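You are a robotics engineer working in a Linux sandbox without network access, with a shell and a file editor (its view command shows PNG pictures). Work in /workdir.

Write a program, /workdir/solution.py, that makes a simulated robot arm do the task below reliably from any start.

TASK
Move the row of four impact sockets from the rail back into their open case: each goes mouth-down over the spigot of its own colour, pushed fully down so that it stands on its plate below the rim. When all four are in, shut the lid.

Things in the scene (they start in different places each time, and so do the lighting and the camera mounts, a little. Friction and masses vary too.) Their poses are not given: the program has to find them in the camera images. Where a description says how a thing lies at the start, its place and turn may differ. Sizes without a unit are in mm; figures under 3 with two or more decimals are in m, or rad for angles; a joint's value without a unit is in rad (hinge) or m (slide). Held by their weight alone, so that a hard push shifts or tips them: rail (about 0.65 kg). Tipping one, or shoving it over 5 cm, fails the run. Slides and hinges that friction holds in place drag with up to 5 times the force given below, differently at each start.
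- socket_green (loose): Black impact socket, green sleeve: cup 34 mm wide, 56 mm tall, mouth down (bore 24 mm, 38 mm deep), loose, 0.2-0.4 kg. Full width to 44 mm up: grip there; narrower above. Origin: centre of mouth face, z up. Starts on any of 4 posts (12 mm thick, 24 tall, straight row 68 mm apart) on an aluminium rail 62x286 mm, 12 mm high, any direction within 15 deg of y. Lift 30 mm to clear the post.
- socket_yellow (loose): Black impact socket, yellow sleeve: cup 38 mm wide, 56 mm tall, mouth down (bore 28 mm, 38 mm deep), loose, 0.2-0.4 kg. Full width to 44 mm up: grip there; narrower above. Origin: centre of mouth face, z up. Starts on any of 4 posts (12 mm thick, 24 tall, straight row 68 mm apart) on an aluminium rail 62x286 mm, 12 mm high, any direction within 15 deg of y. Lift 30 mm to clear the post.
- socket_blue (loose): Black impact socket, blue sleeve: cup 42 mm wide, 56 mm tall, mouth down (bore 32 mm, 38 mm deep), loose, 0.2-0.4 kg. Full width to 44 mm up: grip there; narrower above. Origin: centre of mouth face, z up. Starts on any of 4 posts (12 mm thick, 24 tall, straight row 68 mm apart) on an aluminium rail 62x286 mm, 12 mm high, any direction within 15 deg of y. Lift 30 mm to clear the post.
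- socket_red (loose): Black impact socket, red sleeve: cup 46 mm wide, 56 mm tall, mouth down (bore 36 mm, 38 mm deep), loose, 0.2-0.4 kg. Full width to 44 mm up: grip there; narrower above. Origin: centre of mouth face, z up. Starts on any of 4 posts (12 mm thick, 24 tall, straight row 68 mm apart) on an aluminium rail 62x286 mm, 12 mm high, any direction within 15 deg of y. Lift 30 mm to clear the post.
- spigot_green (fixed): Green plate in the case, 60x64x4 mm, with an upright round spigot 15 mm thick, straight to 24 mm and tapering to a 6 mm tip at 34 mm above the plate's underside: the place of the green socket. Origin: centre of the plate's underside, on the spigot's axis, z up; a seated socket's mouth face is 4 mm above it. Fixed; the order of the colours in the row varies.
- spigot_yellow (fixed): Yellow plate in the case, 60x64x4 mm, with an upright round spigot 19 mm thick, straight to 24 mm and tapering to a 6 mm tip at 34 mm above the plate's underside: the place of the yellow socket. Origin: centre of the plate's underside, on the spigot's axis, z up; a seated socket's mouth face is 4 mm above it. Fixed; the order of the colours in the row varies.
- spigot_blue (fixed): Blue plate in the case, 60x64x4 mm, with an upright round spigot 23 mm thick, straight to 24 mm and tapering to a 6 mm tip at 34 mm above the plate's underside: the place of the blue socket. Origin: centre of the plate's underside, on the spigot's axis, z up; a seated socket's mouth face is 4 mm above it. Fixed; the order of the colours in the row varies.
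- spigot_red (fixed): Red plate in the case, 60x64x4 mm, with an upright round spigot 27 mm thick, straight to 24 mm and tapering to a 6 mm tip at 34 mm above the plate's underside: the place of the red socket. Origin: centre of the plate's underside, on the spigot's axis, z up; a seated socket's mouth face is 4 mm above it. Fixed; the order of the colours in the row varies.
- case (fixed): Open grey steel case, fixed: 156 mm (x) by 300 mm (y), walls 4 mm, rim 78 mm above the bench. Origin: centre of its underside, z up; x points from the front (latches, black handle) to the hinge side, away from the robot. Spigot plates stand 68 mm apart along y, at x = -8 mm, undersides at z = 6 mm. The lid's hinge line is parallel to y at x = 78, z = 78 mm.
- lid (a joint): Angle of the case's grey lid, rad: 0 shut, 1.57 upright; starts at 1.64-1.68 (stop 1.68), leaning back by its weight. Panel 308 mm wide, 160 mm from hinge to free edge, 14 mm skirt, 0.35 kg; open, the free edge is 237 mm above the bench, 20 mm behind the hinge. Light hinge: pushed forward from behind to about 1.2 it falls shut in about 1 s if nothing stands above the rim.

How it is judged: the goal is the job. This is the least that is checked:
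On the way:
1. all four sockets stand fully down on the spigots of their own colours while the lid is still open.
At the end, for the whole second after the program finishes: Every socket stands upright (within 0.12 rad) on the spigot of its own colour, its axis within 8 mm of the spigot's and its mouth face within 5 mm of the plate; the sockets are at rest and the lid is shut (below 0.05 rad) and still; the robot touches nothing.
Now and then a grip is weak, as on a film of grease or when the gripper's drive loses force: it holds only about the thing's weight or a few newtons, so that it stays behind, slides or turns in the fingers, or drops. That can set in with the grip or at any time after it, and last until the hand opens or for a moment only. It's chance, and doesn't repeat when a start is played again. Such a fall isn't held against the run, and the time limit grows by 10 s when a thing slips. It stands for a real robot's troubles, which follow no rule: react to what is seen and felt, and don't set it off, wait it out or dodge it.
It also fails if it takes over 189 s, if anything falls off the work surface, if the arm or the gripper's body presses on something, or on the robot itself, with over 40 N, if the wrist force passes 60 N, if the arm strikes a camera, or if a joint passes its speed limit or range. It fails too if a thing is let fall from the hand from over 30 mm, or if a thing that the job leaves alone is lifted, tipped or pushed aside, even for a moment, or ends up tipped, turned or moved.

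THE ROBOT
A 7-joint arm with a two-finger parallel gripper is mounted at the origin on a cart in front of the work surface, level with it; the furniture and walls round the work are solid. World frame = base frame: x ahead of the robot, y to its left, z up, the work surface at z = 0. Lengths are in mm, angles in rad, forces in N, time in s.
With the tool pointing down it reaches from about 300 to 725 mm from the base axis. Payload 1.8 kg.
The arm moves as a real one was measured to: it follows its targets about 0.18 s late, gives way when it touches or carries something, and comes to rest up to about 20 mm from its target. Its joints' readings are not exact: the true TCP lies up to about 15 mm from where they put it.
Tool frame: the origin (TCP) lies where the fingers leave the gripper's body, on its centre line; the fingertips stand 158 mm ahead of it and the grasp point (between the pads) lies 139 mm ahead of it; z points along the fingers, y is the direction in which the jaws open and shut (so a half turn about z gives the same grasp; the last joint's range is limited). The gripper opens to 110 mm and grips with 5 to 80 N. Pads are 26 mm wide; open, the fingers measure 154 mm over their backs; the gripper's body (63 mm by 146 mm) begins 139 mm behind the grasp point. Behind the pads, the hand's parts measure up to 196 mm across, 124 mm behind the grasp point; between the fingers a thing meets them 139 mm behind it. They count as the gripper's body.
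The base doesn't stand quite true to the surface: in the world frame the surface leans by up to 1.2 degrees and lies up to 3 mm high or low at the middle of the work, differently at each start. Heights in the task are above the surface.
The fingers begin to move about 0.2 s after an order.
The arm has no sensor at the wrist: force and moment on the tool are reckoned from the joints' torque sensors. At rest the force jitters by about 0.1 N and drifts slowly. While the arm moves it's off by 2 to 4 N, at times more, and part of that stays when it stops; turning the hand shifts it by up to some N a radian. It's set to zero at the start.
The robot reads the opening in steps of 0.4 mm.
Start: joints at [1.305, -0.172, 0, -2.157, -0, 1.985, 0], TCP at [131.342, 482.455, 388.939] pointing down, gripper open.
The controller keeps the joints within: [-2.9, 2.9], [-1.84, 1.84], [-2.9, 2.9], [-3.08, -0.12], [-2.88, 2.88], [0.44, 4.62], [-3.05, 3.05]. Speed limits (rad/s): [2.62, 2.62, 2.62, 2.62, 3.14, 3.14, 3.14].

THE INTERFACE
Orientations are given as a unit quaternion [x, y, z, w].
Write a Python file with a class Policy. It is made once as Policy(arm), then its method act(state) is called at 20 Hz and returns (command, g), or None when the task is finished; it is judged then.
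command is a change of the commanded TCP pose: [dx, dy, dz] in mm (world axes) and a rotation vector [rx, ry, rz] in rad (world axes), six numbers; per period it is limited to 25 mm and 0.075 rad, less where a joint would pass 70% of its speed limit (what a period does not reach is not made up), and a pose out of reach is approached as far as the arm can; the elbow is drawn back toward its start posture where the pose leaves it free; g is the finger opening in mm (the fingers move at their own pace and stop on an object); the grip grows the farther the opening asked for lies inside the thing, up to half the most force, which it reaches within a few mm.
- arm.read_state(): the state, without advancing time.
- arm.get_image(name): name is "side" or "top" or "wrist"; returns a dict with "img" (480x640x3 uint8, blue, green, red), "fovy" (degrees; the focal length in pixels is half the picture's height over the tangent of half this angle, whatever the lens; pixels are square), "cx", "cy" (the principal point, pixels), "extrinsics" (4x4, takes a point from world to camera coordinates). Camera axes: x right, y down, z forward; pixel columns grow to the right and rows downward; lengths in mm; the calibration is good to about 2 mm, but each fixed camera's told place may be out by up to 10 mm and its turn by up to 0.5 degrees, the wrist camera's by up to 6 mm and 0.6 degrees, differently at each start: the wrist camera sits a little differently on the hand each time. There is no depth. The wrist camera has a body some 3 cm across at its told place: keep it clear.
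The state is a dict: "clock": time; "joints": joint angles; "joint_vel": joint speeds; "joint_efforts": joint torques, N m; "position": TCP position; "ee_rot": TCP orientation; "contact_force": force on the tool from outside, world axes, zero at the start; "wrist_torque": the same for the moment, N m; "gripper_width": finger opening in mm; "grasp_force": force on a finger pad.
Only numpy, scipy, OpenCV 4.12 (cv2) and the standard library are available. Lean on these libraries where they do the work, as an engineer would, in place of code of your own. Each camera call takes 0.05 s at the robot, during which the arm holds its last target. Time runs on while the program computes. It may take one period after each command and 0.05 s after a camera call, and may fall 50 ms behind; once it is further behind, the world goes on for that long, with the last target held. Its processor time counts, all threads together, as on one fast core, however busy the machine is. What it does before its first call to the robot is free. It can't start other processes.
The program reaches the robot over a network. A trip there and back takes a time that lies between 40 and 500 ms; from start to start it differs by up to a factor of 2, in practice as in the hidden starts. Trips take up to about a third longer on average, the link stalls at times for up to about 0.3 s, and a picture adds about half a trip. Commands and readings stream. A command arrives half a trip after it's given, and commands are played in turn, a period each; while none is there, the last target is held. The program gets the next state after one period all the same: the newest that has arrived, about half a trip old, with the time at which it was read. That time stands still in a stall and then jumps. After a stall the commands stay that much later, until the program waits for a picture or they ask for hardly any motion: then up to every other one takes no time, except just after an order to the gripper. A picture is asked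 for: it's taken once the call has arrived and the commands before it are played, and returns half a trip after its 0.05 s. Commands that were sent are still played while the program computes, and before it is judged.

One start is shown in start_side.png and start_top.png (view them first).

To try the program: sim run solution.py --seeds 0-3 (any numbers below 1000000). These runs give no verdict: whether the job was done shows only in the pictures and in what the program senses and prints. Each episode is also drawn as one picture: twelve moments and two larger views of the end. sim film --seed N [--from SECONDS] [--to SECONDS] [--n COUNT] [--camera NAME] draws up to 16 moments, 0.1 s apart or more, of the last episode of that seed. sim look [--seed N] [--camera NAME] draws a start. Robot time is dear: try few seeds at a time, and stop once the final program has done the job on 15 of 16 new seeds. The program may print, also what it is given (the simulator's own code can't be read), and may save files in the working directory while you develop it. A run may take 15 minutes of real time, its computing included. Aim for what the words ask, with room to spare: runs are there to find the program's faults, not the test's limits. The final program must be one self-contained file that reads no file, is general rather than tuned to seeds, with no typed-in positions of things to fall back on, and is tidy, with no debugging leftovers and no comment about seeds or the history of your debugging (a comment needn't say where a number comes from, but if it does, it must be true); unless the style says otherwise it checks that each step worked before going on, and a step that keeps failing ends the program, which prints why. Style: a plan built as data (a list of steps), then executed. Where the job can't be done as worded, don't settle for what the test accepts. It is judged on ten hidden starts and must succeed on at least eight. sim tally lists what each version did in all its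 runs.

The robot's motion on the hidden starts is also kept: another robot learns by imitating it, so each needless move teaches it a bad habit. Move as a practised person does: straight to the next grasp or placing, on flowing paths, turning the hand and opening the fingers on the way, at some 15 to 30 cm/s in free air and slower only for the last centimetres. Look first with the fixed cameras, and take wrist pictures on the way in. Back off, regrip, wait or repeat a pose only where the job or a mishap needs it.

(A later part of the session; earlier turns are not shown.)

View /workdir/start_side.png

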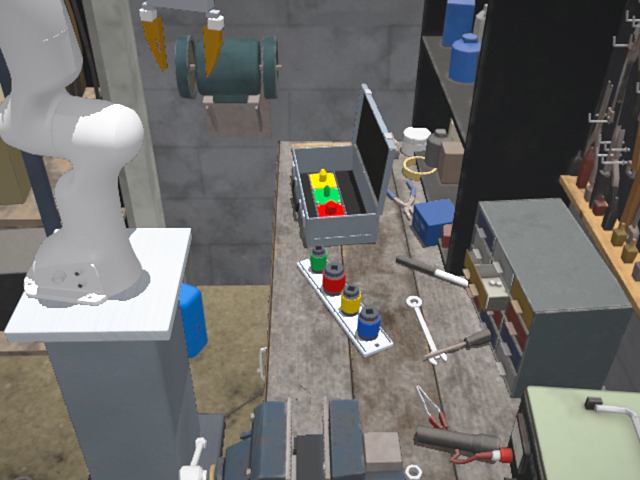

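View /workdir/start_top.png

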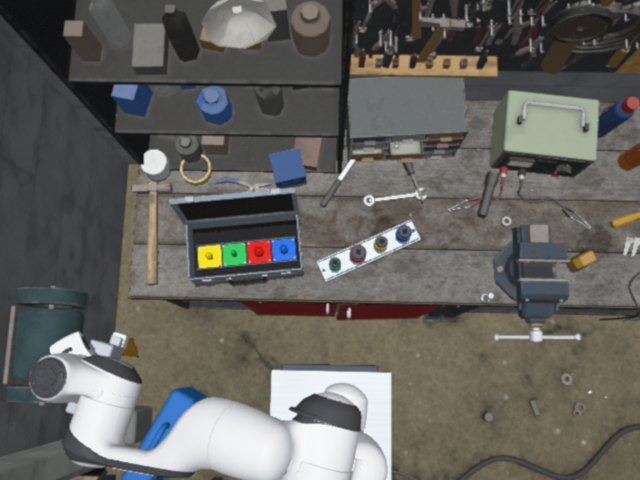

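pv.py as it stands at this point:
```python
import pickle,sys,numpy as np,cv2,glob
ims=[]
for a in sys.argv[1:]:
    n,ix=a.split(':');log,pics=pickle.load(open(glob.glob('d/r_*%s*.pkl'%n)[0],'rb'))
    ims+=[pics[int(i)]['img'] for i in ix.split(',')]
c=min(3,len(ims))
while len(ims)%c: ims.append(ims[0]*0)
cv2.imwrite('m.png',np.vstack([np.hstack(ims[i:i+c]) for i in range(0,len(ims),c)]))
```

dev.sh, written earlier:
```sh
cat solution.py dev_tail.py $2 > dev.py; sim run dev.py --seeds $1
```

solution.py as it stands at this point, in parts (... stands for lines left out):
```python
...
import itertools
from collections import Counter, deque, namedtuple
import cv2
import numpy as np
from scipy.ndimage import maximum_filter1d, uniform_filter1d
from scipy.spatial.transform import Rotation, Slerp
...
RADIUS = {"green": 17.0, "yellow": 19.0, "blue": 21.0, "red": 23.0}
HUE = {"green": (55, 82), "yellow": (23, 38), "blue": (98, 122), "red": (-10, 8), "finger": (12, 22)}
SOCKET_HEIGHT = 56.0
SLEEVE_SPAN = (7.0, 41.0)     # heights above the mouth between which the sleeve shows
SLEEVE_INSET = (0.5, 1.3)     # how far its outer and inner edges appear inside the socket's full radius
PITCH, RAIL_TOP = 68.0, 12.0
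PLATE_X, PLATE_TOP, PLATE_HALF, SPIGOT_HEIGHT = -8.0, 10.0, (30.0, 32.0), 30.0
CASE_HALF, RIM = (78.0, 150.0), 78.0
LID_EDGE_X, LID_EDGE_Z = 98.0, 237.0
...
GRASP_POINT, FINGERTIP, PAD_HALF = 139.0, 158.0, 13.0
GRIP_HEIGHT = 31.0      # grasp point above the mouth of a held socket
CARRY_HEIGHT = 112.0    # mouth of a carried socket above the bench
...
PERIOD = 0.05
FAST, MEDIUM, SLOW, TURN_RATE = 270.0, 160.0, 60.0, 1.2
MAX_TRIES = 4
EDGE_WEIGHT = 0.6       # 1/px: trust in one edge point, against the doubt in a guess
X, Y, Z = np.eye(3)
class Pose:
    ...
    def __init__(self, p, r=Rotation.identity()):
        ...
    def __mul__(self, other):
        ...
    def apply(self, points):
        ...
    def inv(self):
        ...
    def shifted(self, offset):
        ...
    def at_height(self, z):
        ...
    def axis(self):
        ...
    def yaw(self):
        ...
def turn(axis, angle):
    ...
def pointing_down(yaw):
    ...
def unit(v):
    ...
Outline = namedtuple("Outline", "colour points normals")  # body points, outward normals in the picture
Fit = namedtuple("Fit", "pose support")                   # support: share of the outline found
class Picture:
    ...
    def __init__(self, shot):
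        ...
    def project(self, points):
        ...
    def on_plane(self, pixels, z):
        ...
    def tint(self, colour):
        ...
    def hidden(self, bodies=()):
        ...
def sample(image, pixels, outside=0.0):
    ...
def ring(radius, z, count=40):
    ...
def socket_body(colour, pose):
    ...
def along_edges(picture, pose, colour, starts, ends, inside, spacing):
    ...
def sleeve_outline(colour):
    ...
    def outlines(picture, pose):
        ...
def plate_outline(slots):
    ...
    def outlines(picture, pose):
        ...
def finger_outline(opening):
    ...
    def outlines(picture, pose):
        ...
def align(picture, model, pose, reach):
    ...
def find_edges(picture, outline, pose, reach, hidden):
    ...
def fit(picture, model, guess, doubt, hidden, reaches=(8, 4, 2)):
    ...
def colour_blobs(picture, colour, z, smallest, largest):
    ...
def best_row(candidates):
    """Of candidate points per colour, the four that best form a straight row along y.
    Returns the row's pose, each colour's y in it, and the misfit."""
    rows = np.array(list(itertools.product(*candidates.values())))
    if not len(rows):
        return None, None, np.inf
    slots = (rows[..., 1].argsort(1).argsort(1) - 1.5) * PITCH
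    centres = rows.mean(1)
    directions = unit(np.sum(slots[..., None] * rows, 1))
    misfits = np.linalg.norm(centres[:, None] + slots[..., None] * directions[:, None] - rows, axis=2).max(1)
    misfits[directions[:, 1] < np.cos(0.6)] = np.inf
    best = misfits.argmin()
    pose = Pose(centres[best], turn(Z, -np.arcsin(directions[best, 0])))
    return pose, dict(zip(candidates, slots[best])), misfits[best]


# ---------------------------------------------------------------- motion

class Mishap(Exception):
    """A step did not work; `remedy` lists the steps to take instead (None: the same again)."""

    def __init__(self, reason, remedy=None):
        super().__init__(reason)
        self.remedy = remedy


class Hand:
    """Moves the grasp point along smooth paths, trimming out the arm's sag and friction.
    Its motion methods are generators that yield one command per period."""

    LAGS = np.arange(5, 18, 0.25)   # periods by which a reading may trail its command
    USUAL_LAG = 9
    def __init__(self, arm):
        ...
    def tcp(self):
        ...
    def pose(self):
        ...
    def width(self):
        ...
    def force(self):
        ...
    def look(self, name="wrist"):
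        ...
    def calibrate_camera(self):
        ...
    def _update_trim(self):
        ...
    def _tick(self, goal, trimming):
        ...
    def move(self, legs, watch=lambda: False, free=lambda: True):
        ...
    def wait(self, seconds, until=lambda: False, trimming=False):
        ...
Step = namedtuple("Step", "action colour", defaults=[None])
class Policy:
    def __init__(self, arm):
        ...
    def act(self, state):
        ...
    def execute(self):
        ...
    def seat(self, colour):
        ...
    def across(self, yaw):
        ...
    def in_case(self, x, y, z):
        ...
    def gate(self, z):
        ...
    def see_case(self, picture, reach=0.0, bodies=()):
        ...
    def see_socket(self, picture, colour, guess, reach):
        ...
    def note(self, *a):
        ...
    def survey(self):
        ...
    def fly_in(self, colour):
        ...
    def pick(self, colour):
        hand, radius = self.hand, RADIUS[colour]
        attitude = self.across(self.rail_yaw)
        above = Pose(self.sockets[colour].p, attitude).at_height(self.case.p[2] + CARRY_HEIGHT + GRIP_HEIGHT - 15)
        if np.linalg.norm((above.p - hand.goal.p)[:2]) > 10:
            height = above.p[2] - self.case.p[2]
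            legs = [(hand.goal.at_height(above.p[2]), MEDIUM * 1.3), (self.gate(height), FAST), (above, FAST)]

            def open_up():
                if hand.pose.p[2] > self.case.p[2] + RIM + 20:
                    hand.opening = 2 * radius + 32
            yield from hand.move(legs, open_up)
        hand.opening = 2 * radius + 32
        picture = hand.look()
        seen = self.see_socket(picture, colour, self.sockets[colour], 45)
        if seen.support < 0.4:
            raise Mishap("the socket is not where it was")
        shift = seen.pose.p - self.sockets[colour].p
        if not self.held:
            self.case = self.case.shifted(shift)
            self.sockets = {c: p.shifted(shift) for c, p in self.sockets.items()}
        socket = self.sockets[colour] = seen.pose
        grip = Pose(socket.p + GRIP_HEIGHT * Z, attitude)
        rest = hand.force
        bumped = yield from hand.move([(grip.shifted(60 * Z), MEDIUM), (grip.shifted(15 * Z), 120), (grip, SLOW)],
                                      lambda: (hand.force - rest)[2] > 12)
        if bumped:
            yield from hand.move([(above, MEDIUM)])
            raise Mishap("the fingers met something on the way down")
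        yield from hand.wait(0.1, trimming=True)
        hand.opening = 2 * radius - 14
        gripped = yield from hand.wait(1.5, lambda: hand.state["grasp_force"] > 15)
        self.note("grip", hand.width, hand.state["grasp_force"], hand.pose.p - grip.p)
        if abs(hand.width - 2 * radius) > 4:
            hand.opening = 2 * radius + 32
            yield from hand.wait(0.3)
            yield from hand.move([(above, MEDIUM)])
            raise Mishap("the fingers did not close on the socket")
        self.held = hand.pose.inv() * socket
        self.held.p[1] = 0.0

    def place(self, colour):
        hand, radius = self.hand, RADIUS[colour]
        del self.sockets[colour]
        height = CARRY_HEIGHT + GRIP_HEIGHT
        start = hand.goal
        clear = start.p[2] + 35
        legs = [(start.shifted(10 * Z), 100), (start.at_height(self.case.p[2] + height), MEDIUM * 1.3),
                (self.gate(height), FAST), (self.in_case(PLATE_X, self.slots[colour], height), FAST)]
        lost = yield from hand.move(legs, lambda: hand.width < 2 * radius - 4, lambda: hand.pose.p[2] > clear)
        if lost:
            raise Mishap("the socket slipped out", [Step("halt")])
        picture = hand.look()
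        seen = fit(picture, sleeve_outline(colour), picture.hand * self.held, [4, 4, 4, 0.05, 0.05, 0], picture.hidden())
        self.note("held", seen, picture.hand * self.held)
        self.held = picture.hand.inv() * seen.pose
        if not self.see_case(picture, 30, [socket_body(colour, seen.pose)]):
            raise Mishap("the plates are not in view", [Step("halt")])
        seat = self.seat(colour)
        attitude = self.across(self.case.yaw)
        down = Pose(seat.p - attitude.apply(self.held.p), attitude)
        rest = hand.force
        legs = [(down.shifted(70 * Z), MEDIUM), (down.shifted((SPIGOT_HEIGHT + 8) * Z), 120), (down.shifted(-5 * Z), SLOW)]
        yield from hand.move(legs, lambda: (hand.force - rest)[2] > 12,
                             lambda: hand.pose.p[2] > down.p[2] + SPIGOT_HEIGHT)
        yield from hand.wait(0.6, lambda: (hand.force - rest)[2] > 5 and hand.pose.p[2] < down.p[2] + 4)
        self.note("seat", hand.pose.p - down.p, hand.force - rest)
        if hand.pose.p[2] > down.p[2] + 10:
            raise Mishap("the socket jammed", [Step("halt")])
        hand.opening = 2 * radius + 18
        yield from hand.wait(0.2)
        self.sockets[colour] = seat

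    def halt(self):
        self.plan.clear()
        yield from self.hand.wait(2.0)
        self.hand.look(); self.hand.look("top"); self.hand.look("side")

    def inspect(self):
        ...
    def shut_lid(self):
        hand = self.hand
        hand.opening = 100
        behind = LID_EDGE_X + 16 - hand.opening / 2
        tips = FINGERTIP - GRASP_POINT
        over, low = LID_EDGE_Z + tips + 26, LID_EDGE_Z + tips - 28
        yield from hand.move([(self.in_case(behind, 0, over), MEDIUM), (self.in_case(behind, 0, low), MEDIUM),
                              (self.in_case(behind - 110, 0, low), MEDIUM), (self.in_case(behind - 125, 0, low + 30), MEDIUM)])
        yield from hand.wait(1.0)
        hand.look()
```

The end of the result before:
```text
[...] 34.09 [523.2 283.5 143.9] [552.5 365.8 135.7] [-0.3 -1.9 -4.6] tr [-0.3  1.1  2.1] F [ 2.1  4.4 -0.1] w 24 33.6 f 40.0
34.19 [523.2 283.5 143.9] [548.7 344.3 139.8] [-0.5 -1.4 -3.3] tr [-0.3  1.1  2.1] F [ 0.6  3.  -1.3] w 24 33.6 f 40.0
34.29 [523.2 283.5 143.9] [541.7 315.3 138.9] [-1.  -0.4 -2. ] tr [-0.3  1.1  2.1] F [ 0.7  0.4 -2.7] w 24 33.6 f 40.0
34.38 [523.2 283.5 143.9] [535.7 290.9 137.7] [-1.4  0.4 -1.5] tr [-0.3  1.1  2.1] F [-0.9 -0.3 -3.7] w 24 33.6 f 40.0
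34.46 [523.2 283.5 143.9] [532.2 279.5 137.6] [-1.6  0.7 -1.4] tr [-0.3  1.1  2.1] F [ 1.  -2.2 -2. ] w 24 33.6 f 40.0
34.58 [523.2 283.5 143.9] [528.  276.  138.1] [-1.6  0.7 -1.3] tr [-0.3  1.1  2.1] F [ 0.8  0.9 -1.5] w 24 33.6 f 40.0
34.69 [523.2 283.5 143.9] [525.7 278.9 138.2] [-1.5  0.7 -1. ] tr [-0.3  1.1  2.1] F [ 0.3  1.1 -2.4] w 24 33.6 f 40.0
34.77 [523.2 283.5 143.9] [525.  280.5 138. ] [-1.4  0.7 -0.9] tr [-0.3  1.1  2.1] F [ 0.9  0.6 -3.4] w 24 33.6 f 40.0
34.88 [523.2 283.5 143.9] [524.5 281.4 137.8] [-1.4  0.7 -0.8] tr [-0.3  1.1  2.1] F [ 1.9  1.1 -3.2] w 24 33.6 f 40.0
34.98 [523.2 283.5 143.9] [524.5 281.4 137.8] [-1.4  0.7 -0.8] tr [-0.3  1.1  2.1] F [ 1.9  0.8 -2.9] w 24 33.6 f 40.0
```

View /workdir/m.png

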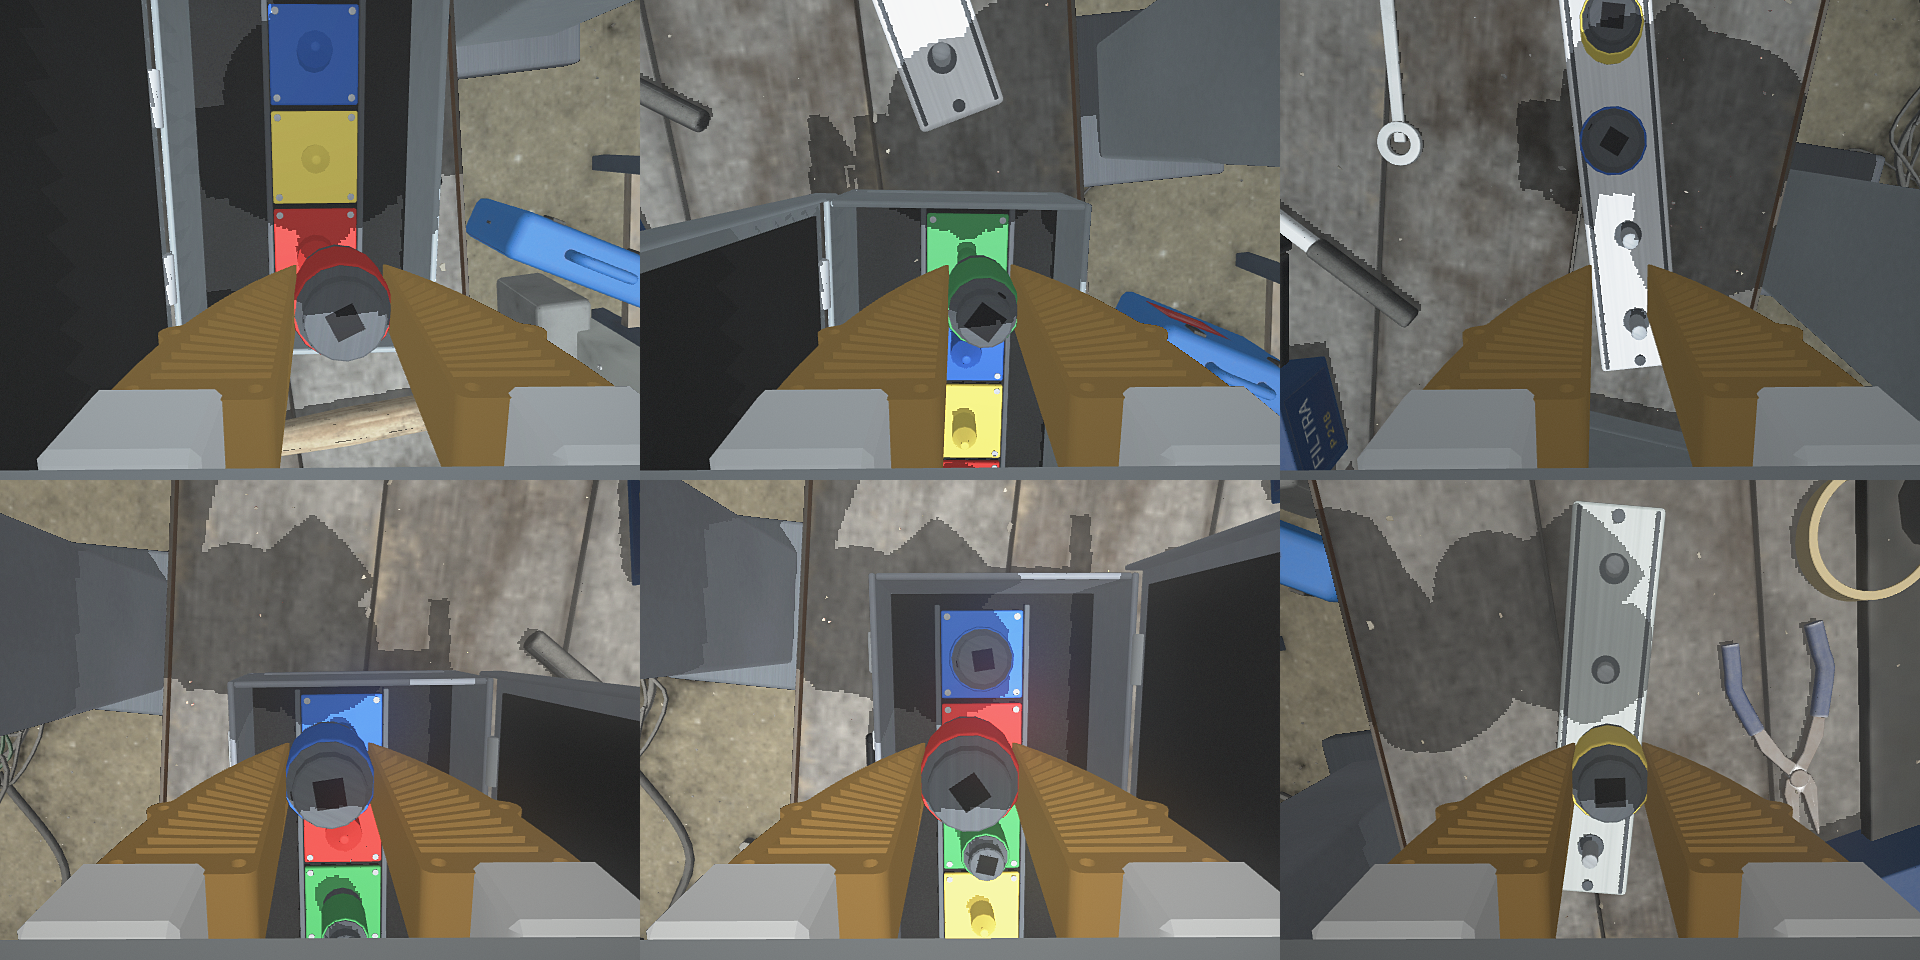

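```bash
cd /workdir; python3 - <<'E'
s=open('solution.py').read()
s=s.replace("lambda: hand.width < 2 * radius - 4, lambda","lambda: hand.width < 2 * radius - 11, lambda")
s=s.replace("abs(hand.width - 2 * radius) > 4","abs(hand.width - 2 * radius + 2) > 5")
s=s.replace("USUAL_LAG = 9","USUAL_LAG = 11")
s=s.replace("        del self.sockets[colour]\n","        origin = self.sockets.pop(colour)\n")
s=s.replace("""            raise Mishap("the socket slipped out", [Step("halt")])
""","""            hand.opening = 100
            yield from hand.wait(0.5)
            if self.see_socket(hand.look(), colour, origin, 15).support > 0.6:
                self.sockets[colour] = origin
                raise Mishap("the socket stayed", [Step("pick", colour), Step("place", colour)])
            raise Mishap("the socket slipped out", [Step("halt")])
""")
s=s.replace("""        yield from self.hand.wait(2.0)
        self.hand.look(); self""","""        yield from self.hand.move([(self.hand.goal.at_height(230), MEDIUM)])
        yield from self.hand.wait(1.0)
        self.hand.look(); self""")
s=s.replace("legs = [(hand.goal.at_height(above.p[2]), MEDIUM * 1.3), (self.gate(height), FAST), (above, FAST)]","legs = [(hand.goal.at_height(above.p[2]), MEDIUM * 1.3), (self.gate(height), FAST), (above, FAST)]\n            if hand.goal.p[2] > 110: legs = legs[2:]")
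open('solution.py','w').write(s)
E
cat > sl.py <<'E'
# list every grip and its force dips
import pickle,sys,numpy as np,glob,os
for f in sorted(glob.glob('d/r_*.pkl'),key=os.path.getmtime)[-int(sys.argv[1]):]:
    log,pics=pickle.load(open(f,'rb'));t0=None;out=[]
    for st,p,q,w,tr in log:
        if t0 is None and st['grasp_force']>15 and w<40: t0=st['clock'];ev=[];w0=st['gripper_width']
        if t0 is not None:
            if w>45 and st['grasp_force']<1: out.append('[%.1f %s]'%(t0,' '.join(ev[:3]+ev[3:][-2:])));t0=None
            elif w<45 and (st['grasp_force']<38 or abs(st['gripper_width']-w0)>.9): ev.append('%.1f:%.0f/%.1f'%(st['clock']-t0,st['grasp_force'],st['gripper_width']-w0))
    print(f[-8:-4],*out)
E
sh dev.sh 2-7; python3 sl.py 6
```

```text
seed 2: ran (51.49 s)
  peaks (forces smoothed over 0.04 s; joint_speed as a share of its limit): {'wrist_N': 9.83, 'joint_speed': 0.29}
  printed:
      4.2 #2 socket red [ 511.  -108.5   13.2] d [ -5.8 -13.9   1.2] tilt [-0.   0.1] sup 1.00
      6.8 #2 grip 42.7 40.0 [1.5 1.4 3.7]
      9.3 #3 held [465.1 273.9 112.9] d [0.1 2.5 0.3] tilt [-0.6  0.4] sup 0.31
      9.3 #3 case [485.4 248.3   4.1] d [5.9 4.  2.9] tilt [-0.  -0.2] sup 0.67
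     11.9 #3 seat [ 0.4 -0.2  2.8] [0.1 0.1 4.6]
     14.8 #4 socket green [ 516.9 -175.9   11. ] d [-2.4  0.  -2.2] tilt [-0.   0.2] sup 0.99
     17.1 #4 grip 30.6 40.0 [2.1 0.2 3.3]
     19.6 #5 held [459.3 207.6 118.4] d [-0.2  1.9  1. ] tilt [-0.7  0.6] sup 0.28
     19.6 #5 case [484.8 247.7   4.4] d [-0.6 -0.7  0.4] tilt [-0.  -0.3] sup 0.51
     22.3 #5 seat [-0.5 -0.7  0.7] [ 2.1 -2.   3.9]
     25.1 #6 socket blue [ 522.9 -244.7   11.6] d [-4.8 -1.2 -1.6] tilt [0.  0.3] sup 0.97
     27.6 #6 grip 38.9 40.0 [1.5 1.8 2.9]
     30.0 #7 held [448.9 133.8 115.3] d [-0.2  1.9  0.4] tilt [0.3 2.5] sup 0.28
     30.0 #7 case [484.2 246.8   3. ] d [-0.6 -0.9 -1.4] tilt [-0.  -0.3] sup 0.21
     32.7 #7 seat [-0.9  0.3  2.1] [-1.4 -1.1  5. ]
     35.5 #8 socket yellow [ 529.  -312.9   10.5] d [-7.  -1.9 -2.7] tilt [-0.   0.2] sup 0.99
     38.1 #8 grip 35.2 40.0 [1.9 1.4 2.3]
     41.6 #9 held [477.8 335.8 112.6] d [0.4 0.3 1.1] tilt [-1.4  1.8] sup 0.23
     41.6 #9 case [485.8 249.    3.7] d [1.6 2.2 0.7] tilt [-0.  -0.3] sup 0.65
     44.3 #9 seat [3.1 0.5 4.1] [-3.2 -2.6  8. ]
     46.1 #10 case [486.8 244.7   3.9] d [ 1.  -4.3  0.2] tilt [-0.1 -0.3] sup 0.81
     46.1 #10 socket green [490.6 220.6  14.2] d [15.4  8.9  0.4] tilt [-0.1 -0.3] sup 0.22
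     46.1 #10 socket yellow [493.  348.5  16.7] d [3.  1.7 2.2] tilt [ 0.  -0.3] sup 0.33
     46.1 #10 socket blue [476.4 137.5  13.6] d [ 8.6 -6.6  0.2] tilt [-0.1 -0.4] sup 0.25
     46.1 #10 socket red [489.1 278.9  15.1] d [ 6.5 -0.4  0.9] tilt [-0.1 -0.3] sup 0.26
    Done after 49.7 s: all sockets seated, lid shut.
    /workdir/d/r_5407002008.pkl
seed 3: ran (53.48 s)
  peaks (forces smoothed over 0.04 s; joint_speed as a share of its limit): {'wrist_N': 7.87, 'joint_speed': 0.32}
  printed:
      2.6 #2 socket green [443.2 183.3  14.1] d [6.4 2.7 2.1] tilt [-0.1 -0.1] sup 0.97
      5.1 #2 grip 31.4 39.9 [2.  0.2 1.8]
      6.6 #3 socket green [446.5 179.2  16.1] d [ 3.3 -4.   2. ] tilt [-0.4 -0.1] sup 0.81
    6.6 s, place green: the socket stayed
      7.7 #4 socket green [446.7 180.3  15.2] d [ 3.6 -3.   1.1] tilt [-0.4 -0.2] sup 0.95
     10.1 #4 grip 29.5 40.4 [ 0.9 -0.7  3.1]
     12.8 #5 held [ 465.4 -279.   111. ] d [-0.1  1.2 -1.8] tilt [-0.4  0.5] sup 0.23
     12.8 #5 case [ 475.1 -190.1   -4.5] d [-4.5 -4.6 -6.6] tilt [-0.   0.1] sup 0.70
     15.4 #5 seat [0.9 1.4 4.3] [-1.2 -1.5  6.5]
     18.4 #6 socket red [460.4 249.3  15.7] d [-0.2  0.3  1.6] tilt [-0.2 -0.1] sup 0.93
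     20.8 #6 grip 42.0 40.2 [1.8 1.1 2.6]
     23.5 #7 held [ 456.8 -209.1  107.6] d [-0.3  1.5 -2.1] tilt [-0.5 -0.8] sup 0.25
     23.5 #7 case [ 476.3 -189.2   -3.7] d [1.2 1.  0.8] tilt [-0.   0.2] sup 0.65
     25.8 #7 seat [-1.1  1.   3.9] [-2.8 -0.1  8.4]
     28.8 #8 socket yellow [477.8 315.4  15.9] d [-0.2  0.7  1.8] tilt [-0.3 -0.1] sup 0.81
     31.1 #8 grip 34.0 40.3 [2.8 0.1 0.9]
     33.8 #9 held [ 453.3 -139.1  109.1] d [ 0.   0.7 -1.2] tilt [-1. -2.] sup 0.25
     33.8 #9 case [ 477.  -188.4   -2.2] d [0.8 0.8 1.5] tilt [-0.   0.2] sup 0.49
     36.1 #9 seat [0.1 0.3 2. ] [-1.8 -0.2  6.8]
     39.1 #10 socket blue [495.2 381.5  17.2] d [-0.3  1.1  3.1] tilt [-0.3 -0.1] sup 0.80
     41.5 #10 grip 37.8 40.0 [ 3.3 -0.8  0.9]
     44.1 #11 held [458.  -76.3 109.1] d [-0.2  0.5 -1.5] tilt [-0.2 -2.2] sup 0.23
     44.1 #11 case [ 477.9 -187.6   -1.1] d [0.9 0.8 1.1] tilt [-0.1  0.2] sup 0.30
     46.4 #11 seat [-0.7  0.2  1.1] [-1.2 -0.6  8.6]
     48.2 #12 case [ 475.2 -193.2   -1.4] d [-2.7 -5.6 -0.3] tilt [-0.1  0.3] sup 0.81
     48.2 #12 socket green [ 455.3 -293.7    9.3] d [-12.7   1.5   0.1] tilt [0.  0.3] sup 0.27
     48.2 #12 socket yellow [ 454.7 -166.4    9.2] d [-12.3  -7.2   0.7] tilt [-0.   0.3] sup 0.20
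     48.2 #12 socket blue [ 458.5 -102.8    7.8] d [ -8.  -11.6  -0.3] tilt [-0.1  0.3] sup 0.19
     48.2 #12 socket red [ 474.  -215.8    8.3] d [ 6.6 11.4 -0.5] tilt [-0.1  0.3] sup 0.19
    Done after 51.7 s: all sockets seated, lid shut.
    /workdir/d/r_5426083268.pkl
seed 4: ran (45.17 s)
  peaks (forces smoothed over 0.04 s; joint_speed as a share of its limit): {'wrist_N': 9.59, 'joint_speed': 0.26}
  printed:
      3.7 #2 socket red [505.5 -37.3  18.7] d [13.2 -7.   6.7] tilt [0.1 0.2] sup 0.97
      6.1 #2 grip 43.1 41.0 [1.  0.  4.2]
      7.6 #3 held [451.9  93.5 109.2] d [-0.2  1.1  0. ] tilt [0.1 0.4] sup 0.30
      7.6 #3 case [479.1 193.7   3.3] d [ 5.1 -1.5 -3.3] tilt [-0.  0.] sup 0.29
      9.8 #3 seat [-0.6 -1.6  3. ] [-3.9  0.2 16.5]
     11.6 #4 socket blue [ 490.7 -104.8   20.3] d [ 0.1 -1.1  1.6] tilt [0.1 0.3] sup 0.95
     13.8 #4 grip 38.9 40.0 [ 1.5 -0.9  3. ]
     15.7 #5 held [457.1 150.6 112.3] d [ 0.2  1.  -1.4] tilt [-1.2  1.6] sup 0.33
     15.7 #5 case [480.  194.    4.1] d [0.8 0.3 0.8] tilt [0.  0.1] sup 0.50
     18.2 #5 seat [-0.7  0.1  2. ] [-0.8 -0.5  5.1]
     20.5 #6 socket green [ 476.6 -171.6   19.7] d [ 1.  -1.6  1.1] tilt [0.1 0.3] sup 0.92
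     22.6 #6 grip 30.6 40.0 [ 1.7 -0.9  2.2]
     25.3 #7 held [474.2 289.6 112.9] d [ 0.   0.9 -0.7] tilt [0.2 0.4] sup 0.29
     25.3 #7 case [481.4 194.8   4.5] d [1.4 0.8 0.4] tilt [0.  0.1] sup 0.59
     27.6 #7 seat [ 0.2 -0.7  1.2] [ 0.7 -0.4  5. ]
     30.6 #8 socket yellow [ 462.2 -238.8   20.3] d [ 1.5 -2.5  1.7] tilt [0.1 0.3] sup 0.97
     32.8 #8 grip 35.9 15.2 [ 1.1 -0.4  3. ]
     35.5 #9 held [466.2 223.7 116.2] d [-0.1  0.9 -0.8] tilt [-0.5  0.7] sup 0.28
     35.5 #9 case [480.8 194.4   4.3] d [-0.6 -0.4 -0.2] tilt [-0.   0.1] sup 0.59
     38.2 #9 seat [-0.3 -0.8  1.6] [ 0.2 -2.   3. ]
     39.8 #10 case [482.9 191.6   4.2] d [ 2.1 -2.9 -0. ] tilt [-0.   0.1] sup 0.82
     39.8 #10 socket green [474.5 293.9  13.6] d [-11.6   0.   -0.4] tilt [0.1 0.1] sup 0.21
     39.8 #10 socket yellow [468.9 230.1  14.5] d [-9.8  3.8  0.3] tilt [0.1 0.1] sup 0.18
     39.8 #10 socket blue [481.8 163.8  14.9] d [10.6  5.1  0.6] tilt [-0.   0.1] sup 0.10
     39.8 #10 socket red [459.2 102.5  13.9] d [-4.6 11.4 -0.6] tilt [-0.   0.2] sup 0.25
    Done after 43.5 s: all sockets seated, lid shut.
    /workdir/d/r_5393969374.pkl
seed 5: ran (48.05 s)
  peaks (forces smoothed over 0.04 s; joint_speed as a share of its limit): {'wrist_N': 5.95, 'joint_speed': 0.27}
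  printed:
      3.0 #2 socket yellow [509.2 151.9  16.3] d [ 7.5 -9.2  4.3] tilt [-0.2 -0.2] sup 0.96
      5.5 #2 grip 35.5 40.3 [1.5 1.  1.3]
      7.5 #3 held [ 481.1 -136.   110.1] d [0.3 3.2 0.4] tilt [-0.6 -2.8] sup 0.37
      7.5 #3 case [ 492.5 -183.9   -2.3] d [ 1.1 -1.5 -6.6] tilt [-0.   0.1] sup 0.60
     10.2 #3 seat [-2.5  0.9  1.7] [-0.2 -0.1  3.5]
     12.6 #4 socket blue [524.2 218.6  18.1] d [-0.4  0.5  1.8] tilt [-0.2 -0.2] sup 0.96
     14.9 #4 grip 39.3 40.9 [ 1.8 -0.5  1.9]
     17.7 #5 held [ 469.  -275.9  110.8] d [ 0.4  0.6 -0.5] tilt [-1.9 -0.5] sup 0.26
     17.7 #5 case [ 490.2 -185.3   -4.6] d [-2.2 -1.4 -2.3] tilt [-0.   0.1] sup 0.56
     20.0 #5 seat [0.1 0.7 1.8] [-2.2 -0.4  9.9]
     23.2 #6 socket red [539.6 285.5  19.5] d [-0.3  1.2  3.2] tilt [-0.2 -0.2] sup 0.90
     25.4 #6 grip 42.7 40.0 [ 4.7 -0.2  1.1]
     28.2 #7 held [ 465.  -208.6  109.3] d [-0.2  0.9 -0.3] tilt [-0.4 -2. ] sup 0.30
     28.2 #7 case [ 491.2 -184.6   -3.1] d [0.9 0.7 1.5] tilt [-0.   0.1] sup 0.62
     30.5 #7 seat [0.2 0.2 1.5] [ 0.8  3.5 15.4]
     33.7 #8 socket green [555.2 351.7  19.8] d [-0.2  1.1  3.5] tilt [-0.2 -0.2] sup 0.90
     36.0 #8 grip 31.0 40.0 [ 3.4 -1.5  0.6]
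     38.6 #9 held [480.2 -76.7 109.4] d [-0.1  0.7 -0.7] tilt [ 0.7 -2.2] sup 0.26
     38.6 #9 case [ 493.2 -183.5   -1.6] d [2.  1.1 1.5] tilt [-0.   0.1] sup 0.25
     41.0 #9 seat [-4.   0.7  0.9] [ 0.1 -0.2  6.3]
     42.8 #10 case [ 491.3 -188.4   -2.3] d [-1.9 -5.  -0.7] tilt [-0.   0.1] sup 0.86
     42.8 #10 socket green [500.7 -76.8   8.1] d [10.9  9.3  0.6] tilt [-0.   0.1] sup 0.13
     42.8 #10 socket yellow [ 482.3 -156.6   13.7] d [-3.1 -2.6  6.1] tilt [0.1 0.1] sup 0.58
     42.8 #10 socket blue [ 485.4 -276.     7.5] d [ 8.6 13.7 -0.5] tilt [-0.1  0.1] sup 0.19
     42.8 #10 socket red [ 474.8 -210.1    7.6] d [-6.4 11.7 -0.2] tilt [0.1 0.1] sup 0.25
    Done after 46.3 s: all sockets seated, lid shut.
    /workdir/d/r_5395665220.pkl
seed 6: ran (45.87 s)
  peaks (forces smoothed over 0.04 s; joint_speed as a share of its limit): {'wrist_N': 8.12, 'joint_speed': 0.36}
  printed:
      3.7 #2 socket blue [453.4 -91.5  16.7] d [ 3.6 -0.1  4.7] tilt [-0.   0.2] sup 0.96
      6.2 #2 grip 39.3 40.7 [ 0.8 -0.9  2.6]
      8.5 #3 held [457.8 278.1 114.3] d [-0.3  1.8  0.7] tilt [ 0.6 -0.5] sup 0.31
      8.5 #3 case [475.8 180.9   6.1] d [ 6.7 -1.1  1.5] tilt [-0.  0.] sup 0.57
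     10.8 #3 seat [ 0.  -0.2  0.9] [-3.7 -1.2  5.8]
     13.5 #4 socket green [ 466.4 -158.6   16.9] d [-3.6 -1.1  0.2] tilt [-0.   0.2] sup 0.91
     15.8 #4 grip 31.4 40.0 [-0.1  0.   2.8]
     17.6 #5 held [463.8  74.3 109.7] d [0.  1.4 0. ] tilt [-0.   1.2] sup 0.26
     17.6 #5 case [474.  179.    4.1] d [-1.8 -1.9 -2. ] tilt [-0.  0.] sup 0.43
     20.0 #5 seat [-2.4  1.7  1.5] [-2.8  0.6 12.5]
     22.1 #6 socket yellow [ 479.6 -226.2   18.1] d [-7.  -2.8  1.4] tilt [0.  0.3] sup 0.95
     24.3 #6 grip 34.4 41.2 [ 0.9 -0.   2.6]
     26.7 #7 held [451.8 136.6 116.2] d [-0.2  1.1 -0.2] tilt [-0.2  1.8] sup 0.33
     26.7 #7 case [474.7 179.6   5.3] d [0.7 0.6 1.1] tilt [-0. -0.] sup 0.54
     29.2 #7 seat [-3.2 -0.4  1.4] [-1.5 -1.8  4.4]
     31.9 #8 socket red [ 492.6 -293.4   17.9] d [-10.5  -4.    1.2] tilt [-0.   0.2] sup 0.95
     34.0 #8 grip 42.3 41.0 [1.2 0.9 2. ]
     36.8 #9 held [453.  197.5 117. ] d [-0.4  1.  -0.3] tilt [0.4 1.3] sup 0.30
     36.8 #9 case [475.3 180.1   5.8] d [0.6 0.5 0.6] tilt [-0. -0.] sup 0.60
     39.0 #9 seat [-0.1 -0.3  1.7] [-3.  -0.4 10.6]
     40.6 #10 case [477.6 177.1   5.7] d [ 2.3 -3.  -0.1] tilt [-0. -0.] sup 0.79
     40.6 #10 socket green [478.7  65.1  16.1] d [ 13.3 -10.4   0.4] tilt [-0.1 -0. ] sup 0.23
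     40.6 #10 socket yellow [481.1 151.6  15.9] d [12.9  8.1  0.3] tilt [-0.1  0. ] sup 0.23
     40.6 #10 socket blue [466.3 275.4  14.8] d [-7.5 -3.9 -0.9] tilt [ 0. -0.] sup 0.20
     40.6 #10 socket red [477.  210.3  16.7] d [ 6.  -1.1  1. ] tilt [-0.1  0. ] sup 0.24
    Done after 44.1 s: all sockets seated, lid shut.
    /workdir/d/r_5468340397.pkl
seed 7: ran (44.68 s)
  peaks (forces smoothed over 0.04 s; joint_speed as a share of its limit): {'wrist_N': 7.29, 'joint_speed': 0.22}
  printed:
      2.6 #2 socket blue [433.9 135.3  18.9] d [-2.  -9.4  6.9] tilt [-0.2 -0.2] sup 0.94
      4.9 #2 grip 38.9 39.9 [ 1.6 -0.1  1.8]
      6.6 #3 held [477.4 -47.7 112.5] d [ 0.2  1.3 -1.3] tilt [-0.9 -0.1] sup 0.24
      6.6 #3 case [ 482.1 -166.     3.2] d [ 1.5 -1.9 -3.7] tilt [-0.  0.] sup 0.41
      9.1 #3 seat [-0.7  0.4  0. ] [-2.5  0.6  2.2]
     11.1 #4 socket green [442.3 203.   21. ] d [0.2 0.3 2.1] tilt [-0.3 -0.1] sup 0.94
     13.3 #4 grip 30.6 42.4 [-0.3  0.5  2.9]
     15.5 #5 held [ 470.8 -123.7  109.9] d [ 0.3  1.1 -1.9] tilt [-1.4 -0.4] sup 0.26
     15.5 #5 case [ 480.7 -167.1    1.2] d [-1.3 -1.1 -2. ] tilt [-0.  0.] sup 0.57
     18.1 #5 seat [-0.7  0.2  1. ] [-1.2 -0.6  4.8]
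     20.6 #6 socket yellow [451.9 270.9  22.6] d [1.6 0.6 3.6] tilt [-0.3 -0.1] sup 0.91
     22.7 #6 grip 34.8 39.9 [2.  0.9 1.8]
     25.6 #7 held [ 454.6 -260.   114.9] d [ 0.1  1.  -1.4] tilt [-1.2  0.4] sup 0.24
     25.6 #7 case [ 478.  -168.5   -1.6] d [-2.7 -1.4 -2.9] tilt [-0.1  0.1] sup 0.64
     27.7 #7 seat [-0.6  1.   2.5] [-1.7  0.6  7.2]
     31.0 #8 socket red [460.5 339.2  23.5] d [1.9 1.4 4.6] tilt [-0.3 -0.2] sup 0.95
     33.0 #8 grip 43.1 39.9 [ 3.6  1.5 -0. ]
     35.9 #9 held [ 454.2 -188.8  113.5] d [-0.2  1.2 -0.5] tilt [-0.8 -1.6] sup 0.28
     35.9 #9 case [ 479.4 -167.8   -0.3] d [1.3 0.7 1.3] tilt [-0.1  0.1] sup 0.57
     38.1 #9 seat [0.5 0.  2.7] [-0.9  2.2  5.2]
     39.7 #10 case [ 479.3 -172.7    1.6] d [-0.  -4.9  1.9] tilt [-0.1  0.2] sup 0.84
     39.7 #10 socket green [ 459.1 -147.    11.7] d [-14.8  -8.8   0.2] tilt [-0.   0.1] sup 0.24
     39.7 #10 socket yellow [ 473.6 -277.    11.3] d [ 9.9 -3.2 -0.6] tilt [-0.1  0.2] sup 0.19
     39.7 #10 socket blue [467.1 -63.5  11.8] d [-11.8   6.8   0.5] tilt [-0.   0.2] sup 0.19
     39.7 #10 socket red [ 462.9 -194.4   11.7] d [-5.9 11.6  0. ] tilt [0.  0.1] sup 0.23
    Done after 43.1 s: all sockets seated, lid shut.
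    /workdir/d/r_5466606541.pkl
seed 2 drawn, picture: /workdir/pics/film_18_2.png
seed 3 drawn, picture: /workdir/pics/film_18_3.png
seed 4 drawn, picture: /workdir/pics/film_18_4.png
seed 5 drawn, picture: /workdir/pics/film_18_5.png
seed 6 drawn, picture: /workdir/pics/film_18_6.png
seed 7 drawn, picture: /workdir/pics/film_18_7.png
6 run
9374 [6.1 ] [13.8 ] [22.6 ] [32.8 0.0:15/0.0]
5220 [5.5 ] [14.9 ] [25.4 ] [36.0 ]
2008 [6.8 ] [17.1 ] [27.6 ] [38.1 ]
3268 [5.1 0.1:30/-1.5 0.2:7/0.8 0.3:6/0.8 0.9:6/-1.1 0.9:0/-7.2] [10.1 ] [20.8 ] [31.1 ] [41.5 ]
6541 [4.9 ] [13.3 ] [22.7 ] [33.0 ]
0397 [6.2 ] [15.8 ] [24.3 1.9:27/-0.4 2.0:24/0.0 2.0:24/0.0 4.8:24/0.0 4.8:24/0.0] [34.0 ]
```

View /workdir/pics/film_18_5.png

```bash
cd /workdir; python3 pv.py 5220:10,11 2008:10,11 0397:7,10
```

View /workdir/m.png

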